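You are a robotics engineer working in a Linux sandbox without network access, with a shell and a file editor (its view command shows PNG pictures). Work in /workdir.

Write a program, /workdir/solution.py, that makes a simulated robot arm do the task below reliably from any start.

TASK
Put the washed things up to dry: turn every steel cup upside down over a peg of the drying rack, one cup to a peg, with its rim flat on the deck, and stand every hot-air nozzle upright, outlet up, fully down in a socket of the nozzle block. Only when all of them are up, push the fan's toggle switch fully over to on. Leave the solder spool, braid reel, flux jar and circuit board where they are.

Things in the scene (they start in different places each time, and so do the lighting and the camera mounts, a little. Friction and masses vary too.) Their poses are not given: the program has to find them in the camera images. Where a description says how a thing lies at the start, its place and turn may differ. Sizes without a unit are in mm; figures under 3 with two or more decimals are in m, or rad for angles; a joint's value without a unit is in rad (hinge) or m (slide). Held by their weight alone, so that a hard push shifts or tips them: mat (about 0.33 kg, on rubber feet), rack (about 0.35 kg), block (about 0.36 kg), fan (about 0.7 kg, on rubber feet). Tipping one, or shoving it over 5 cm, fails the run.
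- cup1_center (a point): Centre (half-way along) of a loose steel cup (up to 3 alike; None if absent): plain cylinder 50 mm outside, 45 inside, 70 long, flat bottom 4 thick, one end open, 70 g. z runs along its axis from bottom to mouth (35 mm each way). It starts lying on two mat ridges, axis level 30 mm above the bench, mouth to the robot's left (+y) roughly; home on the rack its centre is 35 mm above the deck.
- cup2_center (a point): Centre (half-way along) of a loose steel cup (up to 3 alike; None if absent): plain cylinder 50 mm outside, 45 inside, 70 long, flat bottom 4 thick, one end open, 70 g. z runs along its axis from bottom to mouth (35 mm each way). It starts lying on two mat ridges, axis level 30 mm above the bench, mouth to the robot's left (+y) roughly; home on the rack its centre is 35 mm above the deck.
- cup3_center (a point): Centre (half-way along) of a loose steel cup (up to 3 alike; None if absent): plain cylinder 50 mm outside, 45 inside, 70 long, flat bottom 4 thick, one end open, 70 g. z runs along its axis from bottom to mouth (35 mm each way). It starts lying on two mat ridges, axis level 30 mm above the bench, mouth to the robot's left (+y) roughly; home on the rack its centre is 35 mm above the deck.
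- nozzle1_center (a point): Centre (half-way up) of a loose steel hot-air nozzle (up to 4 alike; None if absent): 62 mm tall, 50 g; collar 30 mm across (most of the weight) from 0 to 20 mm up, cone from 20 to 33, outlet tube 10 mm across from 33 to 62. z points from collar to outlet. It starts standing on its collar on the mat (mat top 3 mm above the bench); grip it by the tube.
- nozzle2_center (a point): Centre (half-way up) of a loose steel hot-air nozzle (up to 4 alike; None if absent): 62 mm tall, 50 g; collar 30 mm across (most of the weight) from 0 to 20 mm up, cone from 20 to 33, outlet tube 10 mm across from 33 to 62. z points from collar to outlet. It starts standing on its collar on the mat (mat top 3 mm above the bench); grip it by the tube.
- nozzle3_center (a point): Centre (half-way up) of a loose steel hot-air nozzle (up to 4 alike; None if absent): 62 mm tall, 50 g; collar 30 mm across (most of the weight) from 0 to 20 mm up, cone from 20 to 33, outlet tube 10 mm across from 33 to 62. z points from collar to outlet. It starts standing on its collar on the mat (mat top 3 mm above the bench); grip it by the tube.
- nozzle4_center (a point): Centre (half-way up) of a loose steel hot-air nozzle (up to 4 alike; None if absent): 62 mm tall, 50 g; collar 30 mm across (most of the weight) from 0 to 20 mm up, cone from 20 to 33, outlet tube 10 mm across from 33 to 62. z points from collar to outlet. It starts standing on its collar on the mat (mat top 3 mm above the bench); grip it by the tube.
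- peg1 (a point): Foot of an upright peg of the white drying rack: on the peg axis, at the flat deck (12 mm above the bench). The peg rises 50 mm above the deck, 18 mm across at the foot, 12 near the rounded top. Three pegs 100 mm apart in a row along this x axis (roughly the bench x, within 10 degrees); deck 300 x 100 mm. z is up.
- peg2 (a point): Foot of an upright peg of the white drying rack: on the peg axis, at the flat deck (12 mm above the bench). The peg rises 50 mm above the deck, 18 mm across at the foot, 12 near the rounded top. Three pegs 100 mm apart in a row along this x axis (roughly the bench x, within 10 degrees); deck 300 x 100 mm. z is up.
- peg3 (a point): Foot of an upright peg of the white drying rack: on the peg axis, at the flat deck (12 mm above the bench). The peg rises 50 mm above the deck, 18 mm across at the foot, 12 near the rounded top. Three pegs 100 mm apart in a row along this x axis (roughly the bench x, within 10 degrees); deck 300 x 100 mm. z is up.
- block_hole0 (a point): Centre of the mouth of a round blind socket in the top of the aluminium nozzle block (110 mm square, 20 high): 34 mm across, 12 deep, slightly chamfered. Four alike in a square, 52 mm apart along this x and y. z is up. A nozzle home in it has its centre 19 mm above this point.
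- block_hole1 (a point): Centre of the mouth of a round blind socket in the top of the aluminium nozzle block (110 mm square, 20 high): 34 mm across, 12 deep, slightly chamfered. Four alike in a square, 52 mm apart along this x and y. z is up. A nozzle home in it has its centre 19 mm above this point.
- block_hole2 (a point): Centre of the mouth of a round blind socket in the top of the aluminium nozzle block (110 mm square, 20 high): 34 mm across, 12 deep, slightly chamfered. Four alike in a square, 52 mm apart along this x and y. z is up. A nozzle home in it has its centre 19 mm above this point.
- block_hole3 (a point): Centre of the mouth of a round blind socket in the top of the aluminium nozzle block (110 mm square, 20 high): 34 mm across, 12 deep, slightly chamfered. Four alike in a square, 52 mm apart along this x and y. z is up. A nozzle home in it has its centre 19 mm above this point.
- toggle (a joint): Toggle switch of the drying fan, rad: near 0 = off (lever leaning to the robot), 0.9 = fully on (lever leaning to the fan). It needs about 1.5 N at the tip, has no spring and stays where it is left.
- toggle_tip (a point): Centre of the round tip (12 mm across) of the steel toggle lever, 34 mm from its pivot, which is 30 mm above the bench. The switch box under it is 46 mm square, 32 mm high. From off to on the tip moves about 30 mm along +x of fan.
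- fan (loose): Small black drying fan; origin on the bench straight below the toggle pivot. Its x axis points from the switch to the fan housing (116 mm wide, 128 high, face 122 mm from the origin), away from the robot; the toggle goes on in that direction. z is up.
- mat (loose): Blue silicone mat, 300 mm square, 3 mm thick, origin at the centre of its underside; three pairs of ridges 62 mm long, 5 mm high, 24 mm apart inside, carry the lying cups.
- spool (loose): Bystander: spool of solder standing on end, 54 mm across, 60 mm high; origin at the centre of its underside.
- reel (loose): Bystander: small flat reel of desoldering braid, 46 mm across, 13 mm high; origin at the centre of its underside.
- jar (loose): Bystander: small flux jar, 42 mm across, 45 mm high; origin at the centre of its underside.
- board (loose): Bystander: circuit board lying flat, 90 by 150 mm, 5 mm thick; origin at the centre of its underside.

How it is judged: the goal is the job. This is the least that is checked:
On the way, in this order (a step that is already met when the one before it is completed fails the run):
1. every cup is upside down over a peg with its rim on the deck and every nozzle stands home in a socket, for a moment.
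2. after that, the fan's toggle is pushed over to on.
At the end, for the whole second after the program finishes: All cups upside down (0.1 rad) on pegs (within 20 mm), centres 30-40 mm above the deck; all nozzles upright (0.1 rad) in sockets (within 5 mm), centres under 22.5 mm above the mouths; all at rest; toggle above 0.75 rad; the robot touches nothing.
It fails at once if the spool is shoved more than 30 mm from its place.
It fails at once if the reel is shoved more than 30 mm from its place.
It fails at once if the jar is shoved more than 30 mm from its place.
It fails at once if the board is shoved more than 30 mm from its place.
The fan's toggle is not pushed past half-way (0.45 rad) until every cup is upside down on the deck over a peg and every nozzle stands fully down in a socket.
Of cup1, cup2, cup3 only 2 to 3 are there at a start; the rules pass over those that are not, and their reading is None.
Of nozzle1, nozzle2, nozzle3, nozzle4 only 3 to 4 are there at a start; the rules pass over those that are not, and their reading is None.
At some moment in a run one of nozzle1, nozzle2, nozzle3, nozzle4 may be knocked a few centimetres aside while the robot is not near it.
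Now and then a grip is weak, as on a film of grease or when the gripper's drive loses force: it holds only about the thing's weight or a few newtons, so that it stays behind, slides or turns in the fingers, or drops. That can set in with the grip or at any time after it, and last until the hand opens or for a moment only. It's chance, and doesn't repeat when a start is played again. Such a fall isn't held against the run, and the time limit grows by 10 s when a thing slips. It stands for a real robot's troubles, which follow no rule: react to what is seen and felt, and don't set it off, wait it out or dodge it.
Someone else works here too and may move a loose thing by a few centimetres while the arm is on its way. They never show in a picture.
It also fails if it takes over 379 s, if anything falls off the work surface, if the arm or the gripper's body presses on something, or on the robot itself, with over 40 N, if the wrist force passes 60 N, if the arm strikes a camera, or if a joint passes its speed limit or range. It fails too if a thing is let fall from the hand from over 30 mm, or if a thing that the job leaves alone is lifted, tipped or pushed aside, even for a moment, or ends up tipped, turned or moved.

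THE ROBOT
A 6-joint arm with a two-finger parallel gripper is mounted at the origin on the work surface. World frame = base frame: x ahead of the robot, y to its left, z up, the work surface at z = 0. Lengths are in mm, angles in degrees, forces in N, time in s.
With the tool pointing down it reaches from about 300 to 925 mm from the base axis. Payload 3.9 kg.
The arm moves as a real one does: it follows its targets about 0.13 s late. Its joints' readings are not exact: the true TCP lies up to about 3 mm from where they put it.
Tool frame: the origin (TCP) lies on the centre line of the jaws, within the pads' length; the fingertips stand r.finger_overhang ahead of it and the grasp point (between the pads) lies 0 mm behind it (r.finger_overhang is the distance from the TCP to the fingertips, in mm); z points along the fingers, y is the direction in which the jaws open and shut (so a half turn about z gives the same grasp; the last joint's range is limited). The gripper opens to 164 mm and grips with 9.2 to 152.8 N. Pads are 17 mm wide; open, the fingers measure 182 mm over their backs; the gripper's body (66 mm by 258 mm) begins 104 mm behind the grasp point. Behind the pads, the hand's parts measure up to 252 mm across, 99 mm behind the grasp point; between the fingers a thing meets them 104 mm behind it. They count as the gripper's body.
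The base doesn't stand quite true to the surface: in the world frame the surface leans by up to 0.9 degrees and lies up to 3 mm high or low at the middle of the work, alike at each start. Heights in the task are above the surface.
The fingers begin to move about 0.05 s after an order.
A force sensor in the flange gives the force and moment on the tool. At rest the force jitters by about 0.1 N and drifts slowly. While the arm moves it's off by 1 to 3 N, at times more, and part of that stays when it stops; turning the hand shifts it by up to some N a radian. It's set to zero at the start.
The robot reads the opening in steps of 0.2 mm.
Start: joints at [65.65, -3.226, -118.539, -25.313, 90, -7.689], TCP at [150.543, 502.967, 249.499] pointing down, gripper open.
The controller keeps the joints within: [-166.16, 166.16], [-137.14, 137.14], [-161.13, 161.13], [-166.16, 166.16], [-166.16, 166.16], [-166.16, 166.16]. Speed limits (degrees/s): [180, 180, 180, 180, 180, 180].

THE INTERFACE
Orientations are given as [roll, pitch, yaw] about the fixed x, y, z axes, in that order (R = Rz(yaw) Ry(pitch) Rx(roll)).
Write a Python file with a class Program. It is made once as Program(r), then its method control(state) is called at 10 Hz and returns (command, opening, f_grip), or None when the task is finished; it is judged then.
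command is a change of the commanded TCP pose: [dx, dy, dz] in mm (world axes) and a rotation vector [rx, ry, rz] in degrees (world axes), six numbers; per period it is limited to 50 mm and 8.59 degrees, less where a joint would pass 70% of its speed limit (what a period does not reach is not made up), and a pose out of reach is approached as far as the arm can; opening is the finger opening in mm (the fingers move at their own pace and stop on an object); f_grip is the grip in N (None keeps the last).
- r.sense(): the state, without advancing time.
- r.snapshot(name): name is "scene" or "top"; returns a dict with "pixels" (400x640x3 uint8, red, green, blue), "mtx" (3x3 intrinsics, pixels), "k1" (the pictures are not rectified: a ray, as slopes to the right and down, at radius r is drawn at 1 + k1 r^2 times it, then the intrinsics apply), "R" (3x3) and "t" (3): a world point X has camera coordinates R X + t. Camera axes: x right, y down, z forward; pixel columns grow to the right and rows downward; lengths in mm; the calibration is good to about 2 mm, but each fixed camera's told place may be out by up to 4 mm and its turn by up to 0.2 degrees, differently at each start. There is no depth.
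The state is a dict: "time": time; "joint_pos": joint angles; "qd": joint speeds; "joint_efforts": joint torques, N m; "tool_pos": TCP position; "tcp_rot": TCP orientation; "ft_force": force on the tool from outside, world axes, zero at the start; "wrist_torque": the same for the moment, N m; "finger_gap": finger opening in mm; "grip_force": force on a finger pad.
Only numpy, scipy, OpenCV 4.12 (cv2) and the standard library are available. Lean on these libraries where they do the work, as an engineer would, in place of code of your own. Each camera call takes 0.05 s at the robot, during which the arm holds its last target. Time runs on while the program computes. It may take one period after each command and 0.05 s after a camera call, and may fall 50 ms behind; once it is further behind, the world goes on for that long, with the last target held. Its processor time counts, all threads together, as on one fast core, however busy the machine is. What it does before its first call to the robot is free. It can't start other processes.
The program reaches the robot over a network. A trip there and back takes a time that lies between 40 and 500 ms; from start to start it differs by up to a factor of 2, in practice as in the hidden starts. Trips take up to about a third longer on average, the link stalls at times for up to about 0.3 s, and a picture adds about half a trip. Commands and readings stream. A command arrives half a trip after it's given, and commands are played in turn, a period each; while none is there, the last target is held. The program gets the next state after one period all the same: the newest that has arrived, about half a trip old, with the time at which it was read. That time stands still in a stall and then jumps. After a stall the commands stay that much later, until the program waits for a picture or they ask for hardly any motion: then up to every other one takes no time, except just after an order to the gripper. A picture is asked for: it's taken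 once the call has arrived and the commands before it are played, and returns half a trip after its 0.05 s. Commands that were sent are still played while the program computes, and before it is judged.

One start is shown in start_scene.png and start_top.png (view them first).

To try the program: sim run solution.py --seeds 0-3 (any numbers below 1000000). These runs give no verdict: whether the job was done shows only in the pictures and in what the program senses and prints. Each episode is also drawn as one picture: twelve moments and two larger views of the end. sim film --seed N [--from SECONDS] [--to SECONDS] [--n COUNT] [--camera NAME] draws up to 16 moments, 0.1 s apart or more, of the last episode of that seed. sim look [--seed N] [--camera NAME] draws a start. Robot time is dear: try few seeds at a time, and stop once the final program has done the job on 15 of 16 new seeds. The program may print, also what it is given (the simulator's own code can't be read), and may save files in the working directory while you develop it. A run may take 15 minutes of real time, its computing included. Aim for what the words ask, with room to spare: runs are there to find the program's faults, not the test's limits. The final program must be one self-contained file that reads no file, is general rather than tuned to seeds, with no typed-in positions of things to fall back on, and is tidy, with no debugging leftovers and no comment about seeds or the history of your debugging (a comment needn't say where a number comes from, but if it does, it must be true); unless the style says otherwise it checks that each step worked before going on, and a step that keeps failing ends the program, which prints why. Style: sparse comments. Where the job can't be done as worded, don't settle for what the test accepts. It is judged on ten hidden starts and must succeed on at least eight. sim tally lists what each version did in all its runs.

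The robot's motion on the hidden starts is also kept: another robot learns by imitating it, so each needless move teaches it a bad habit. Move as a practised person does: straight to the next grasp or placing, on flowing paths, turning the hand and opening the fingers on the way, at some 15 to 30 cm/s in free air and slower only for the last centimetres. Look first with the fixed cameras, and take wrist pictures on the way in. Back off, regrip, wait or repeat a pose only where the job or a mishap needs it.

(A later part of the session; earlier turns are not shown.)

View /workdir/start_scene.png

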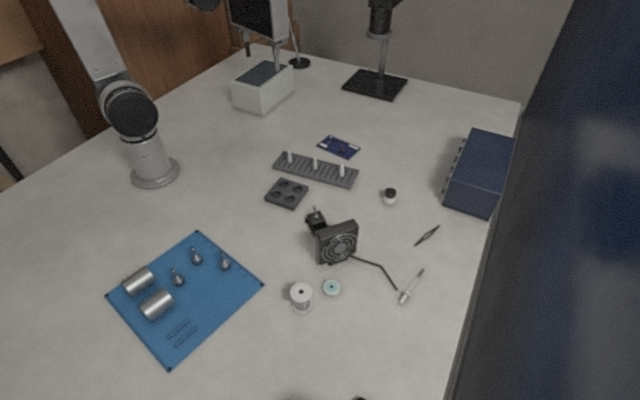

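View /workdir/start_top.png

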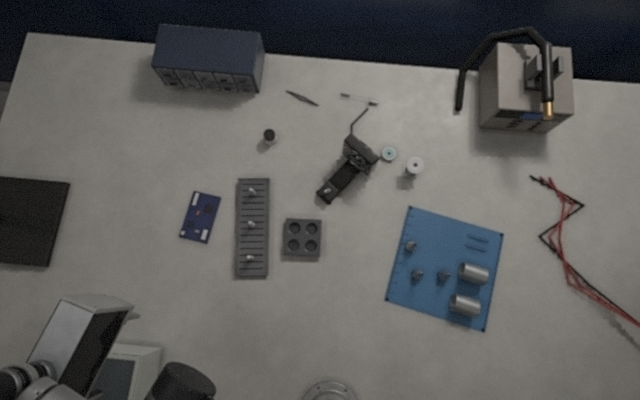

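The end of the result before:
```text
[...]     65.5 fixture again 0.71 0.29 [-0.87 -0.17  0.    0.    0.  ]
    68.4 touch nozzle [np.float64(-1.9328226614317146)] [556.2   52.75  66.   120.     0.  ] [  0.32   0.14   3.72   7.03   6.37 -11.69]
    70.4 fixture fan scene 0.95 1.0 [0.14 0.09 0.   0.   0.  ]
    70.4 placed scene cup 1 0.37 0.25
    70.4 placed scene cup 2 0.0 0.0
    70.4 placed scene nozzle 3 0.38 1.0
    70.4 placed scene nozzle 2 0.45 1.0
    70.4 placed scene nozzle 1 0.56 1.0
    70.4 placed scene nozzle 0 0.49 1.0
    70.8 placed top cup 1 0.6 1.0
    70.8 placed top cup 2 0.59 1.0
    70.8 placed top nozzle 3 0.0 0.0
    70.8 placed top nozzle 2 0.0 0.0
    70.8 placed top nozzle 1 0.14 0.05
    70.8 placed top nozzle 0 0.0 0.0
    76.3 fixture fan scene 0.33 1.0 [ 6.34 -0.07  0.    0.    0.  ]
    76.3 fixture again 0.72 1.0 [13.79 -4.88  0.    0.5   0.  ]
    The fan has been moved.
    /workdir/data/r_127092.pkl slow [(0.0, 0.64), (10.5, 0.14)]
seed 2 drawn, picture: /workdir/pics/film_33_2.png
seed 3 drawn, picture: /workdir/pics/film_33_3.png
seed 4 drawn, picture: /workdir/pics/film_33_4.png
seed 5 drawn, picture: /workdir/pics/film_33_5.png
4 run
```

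```bash
cd /workdir; python3 - <<'E'
import pickle,glob,numpy as np
np.set_printoptions(precision=1,suppress=True,linewidth=220)
for f in sorted(glob.glob('data/r_*')):
    n=[x for x in pickle.load(open(f,'rb'))['notes'] if x[1]=='push']
    print(np.array([[x[2][0],x[2][2],x[3][0],x[3][2]] for x in n])[3:].T)
E
python3 dev/ba.py 50
```

```text
[[-36.3 -32.8 -32.2 -30.1 -28.4 -26.4 -24.9 -23.4 -21.5 -19.9 -18.1 -16.4 -14.  -12.2 -10.   -8.5  -6.3  -4.9  -2.8  -0.6   1.3   2.9   3.7   5.    5.    5.1   5.    5. ]
 [ 57.9  58.7  59.1  60.5  61.5  62.6  63.3  63.9  64.7  65.1  65.7  66.   66.4  66.5  66.6  66.5  66.3  66.2  65.8  65.4  65.3  65.3  65.2  65.2  65.2  65.2  65.1  65.1]
 [  0.3  -1.2  -1.7  -1.   -0.8  -1.1  -1.5  -1.5  -1.7  -1.5  -1.7  -1.4  -1.3  -1.4  -2.2  -2.2  -2.4  -2.6  -2.3  -2.2  -2.2  -2.2  -2.3  -2.1  -2.5  -2.6  -2.3  -1.9]
 [ -0.5  -1.3  -1.7  -0.9  -1.6  -1.6  -1.5  -1.6  -1.5  -1.7  -1.7  -1.6  -1.5  -1.5  -1.5  -1.7  -1.2  -1.2  -1.7  -1.8  -1.4  -1.5  -1.   -1.4  -1.3  -1.4  -1.1  -1.2]]
[[-36.7 -34.3 -31.9 -30.9 -29.2 -27.4 -25.9 -24.2 -22.2 -20.3 -18.4 -16.6 -14.6 -12.8 -11.   -9.3  -7.2  -5.1  -3.2  -1.6   0.    2.4   3.9   4.8   4.9   5.    5.    5. ]
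 [ 58.   58.1  59.4  60.   61.1  62.1  62.8  63.5  64.3  65.   65.5  66.   66.3  66.4  66.5  66.5  66.4  66.2  65.9  65.5  65.4  65.2  65.2  65.2  65.1  65.2  65.1  65.1]
 [  1.1   0.7   0.2  -1.   -0.7  -0.9  -0.8  -0.7  -1.1  -1.4  -1.   -1.3  -1.7  -1.6  -1.2  -2.   -1.9  -1.7  -2.   -2.3  -2.6  -2.5  -1.8  -2.2  -2.4  -2.2  -2.   -2. ]
 [ -1.3  -1.1  -0.8  -1.7  -1.8  -2.1  -1.8  -1.6  -1.8  -2.1  -2.5  -2.1  -2.1  -2.3  -1.9  -1.9  -1.7  -2.1  -1.2  -1.7  -1.9  -1.8  -1.4  -1.9  -1.8  -1.6  -1.9  -2. ]]
[[-40.4 -38.8 -35.2 -32.8 -31.1 -29.7 -28.1 -26.4 -24.8 -23.  -21.  -19.5 -17.7 -15.8 -13.5 -11.6 -10.1  -8.3  -5.9  -4.3  -2.4  -0.7   1.6   3.3   4.6   4.9   5.    5. ]
 [ 64.9  59.2  57.8  58.9  59.9  60.7  61.7  62.7  63.4  64.2  64.8  65.3  65.7  66.1  66.4  66.6  66.5  66.5  66.3  66.1  65.7  65.5  65.4  65.3  65.2  65.2  65.2  65.1]
 [  0.1  -0.5  -0.   -2.7  -1.1  -1.6  -1.6  -1.2  -1.6  -2.   -1.8  -1.8  -1.5  -1.7  -1.8  -2.3  -3.1  -2.9  -2.7  -2.7  -2.3  -2.3  -3.1  -2.9  -2.8  -3.   -2.9  -3.2]
 [ -1.1  -2.7  -1.6  -0.4  -2.   -2.8  -2.4  -3.1  -2.9  -3.4  -2.7  -2.2  -2.7  -2.7  -2.6  -3.2  -2.2  -2.8  -1.9  -2.2  -2.1  -2.2  -2.3  -2.5  -2.7  -2.7  -2.5  -2.4]]
[[-38.1 -34.9 -33.1 -31.5 -30.2 -29.  -26.3 -24.7 -24.1 -24.1 -19.6 -17.6 -16.4 -15.7 -12.9 -10.9  -8.7  -7.   -5.   -3.2  -1.2   0.5   1.7   4.2   4.9   5.    5.    5.1]
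 [ 59.1  57.9  58.6  59.4  60.2  60.8  62.3  63.2  63.6  63.6  65.7  66.   66.1  66.2  66.5  66.6  66.6  66.4  66.3  65.9  65.6  65.4  65.4  65.2  65.2  65.2  65.2  65.2]
 [ -0.1   0.1  -2.5  -1.9  -1.9  -1.6  -1.4  -1.5  -1.8  -1.8  -1.5  -1.6  -2.   -1.9  -1.9  -2.2  -2.6  -2.5  -2.5  -3.   -2.7  -3.1  -2.9  -1.8  -3.3  -3.3  -3.3  -3. ]
 [ -1.6  -0.5   0.4  -0.4  -1.3  -0.9  -1.3  -1.3  -1.2  -1.2  -1.1  -0.9  -1.5  -1.6  -1.4  -1.3  -1.2  -1.2  -1.   -1.   -0.8  -0.6  -0.6  -0.1  -0.3  -0.1  -0.1   0. ]]
js 0.0001 n 325 rms 0.672 0.283 0.101 
 glob [-0.79 -0.21 -0.51  0.04 -1.23  1.79 -5.44 -0.83 -0.18 -0.93 -0.08  0.19  0.12] 
 sd   [0.14 0.23 0.39 0.44 0.72 2.39 2.28 0.13 0.22 0.11 0.21 0.1  0.08]
js 0.05 n 325 rms 0.662 0.271 0.093 
 glob [-0.64 -0.25 -0.89 -0.34 -1.44  2.14 -5.95 -0.76 -0.16 -0.79 -0.1   0.18  0.11] 
 sd   [0.14 0.24 0.42 0.46 0.76 2.41 2.39 0.13 0.23 0.12 0.21 0.1  0.08]
js 0.1 n 325 rms 0.647 0.25 0.09 
 glob [-0.54 -0.39 -1.06 -0.7  -1.38  2.27 -5.91 -0.68 -0.06 -0.63 -0.08  0.2   0.12] 
 sd   [0.14 0.24 0.46 0.48 0.8  2.43 2.45 0.14 0.23 0.12 0.22 0.1  0.08]
   [-1.66 -1.45 -2.85 -0.01  0.12 -0.2  -1.52  3.66  3.16 -0.1   0.12  0.23  0.1   0.07 -0.04  0.05 -0.06  0.07]
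   [-0.18 -1.54 -1.7   0.06 -0.   -0.19  2.08  1.09 -0.35 -0.02  0.12  0.17  0.04 -0.13 -0.33 -0.02 -0.09 -0.01]
   [ 1.05  0.57  0.72 -0.14  0.07  0.07 -2.29  0.76 -0.39  0.06 -0.05  0.07  0.12  0.05 -0.14  0.06  0.03  0.15]
   [ 3.18 -1.03 -1.83 -0.02 -0.01  0.1   0.35  2.07  1.35  0.    0.14  0.06  0.2   0.15 -0.12 -0.02  0.08  0.16]
js 0.2 n 325 rms 0.637 0.254 0.091 
 glob [-0.51 -0.56 -1.02 -0.92 -1.1   2.4  -5.69 -0.62  0.02 -0.51 -0.04  0.23  0.14] 
 sd   [0.14 0.25 0.49 0.5  0.86 2.44 2.49 0.14 0.24 0.12 0.22 0.1  0.08]
```

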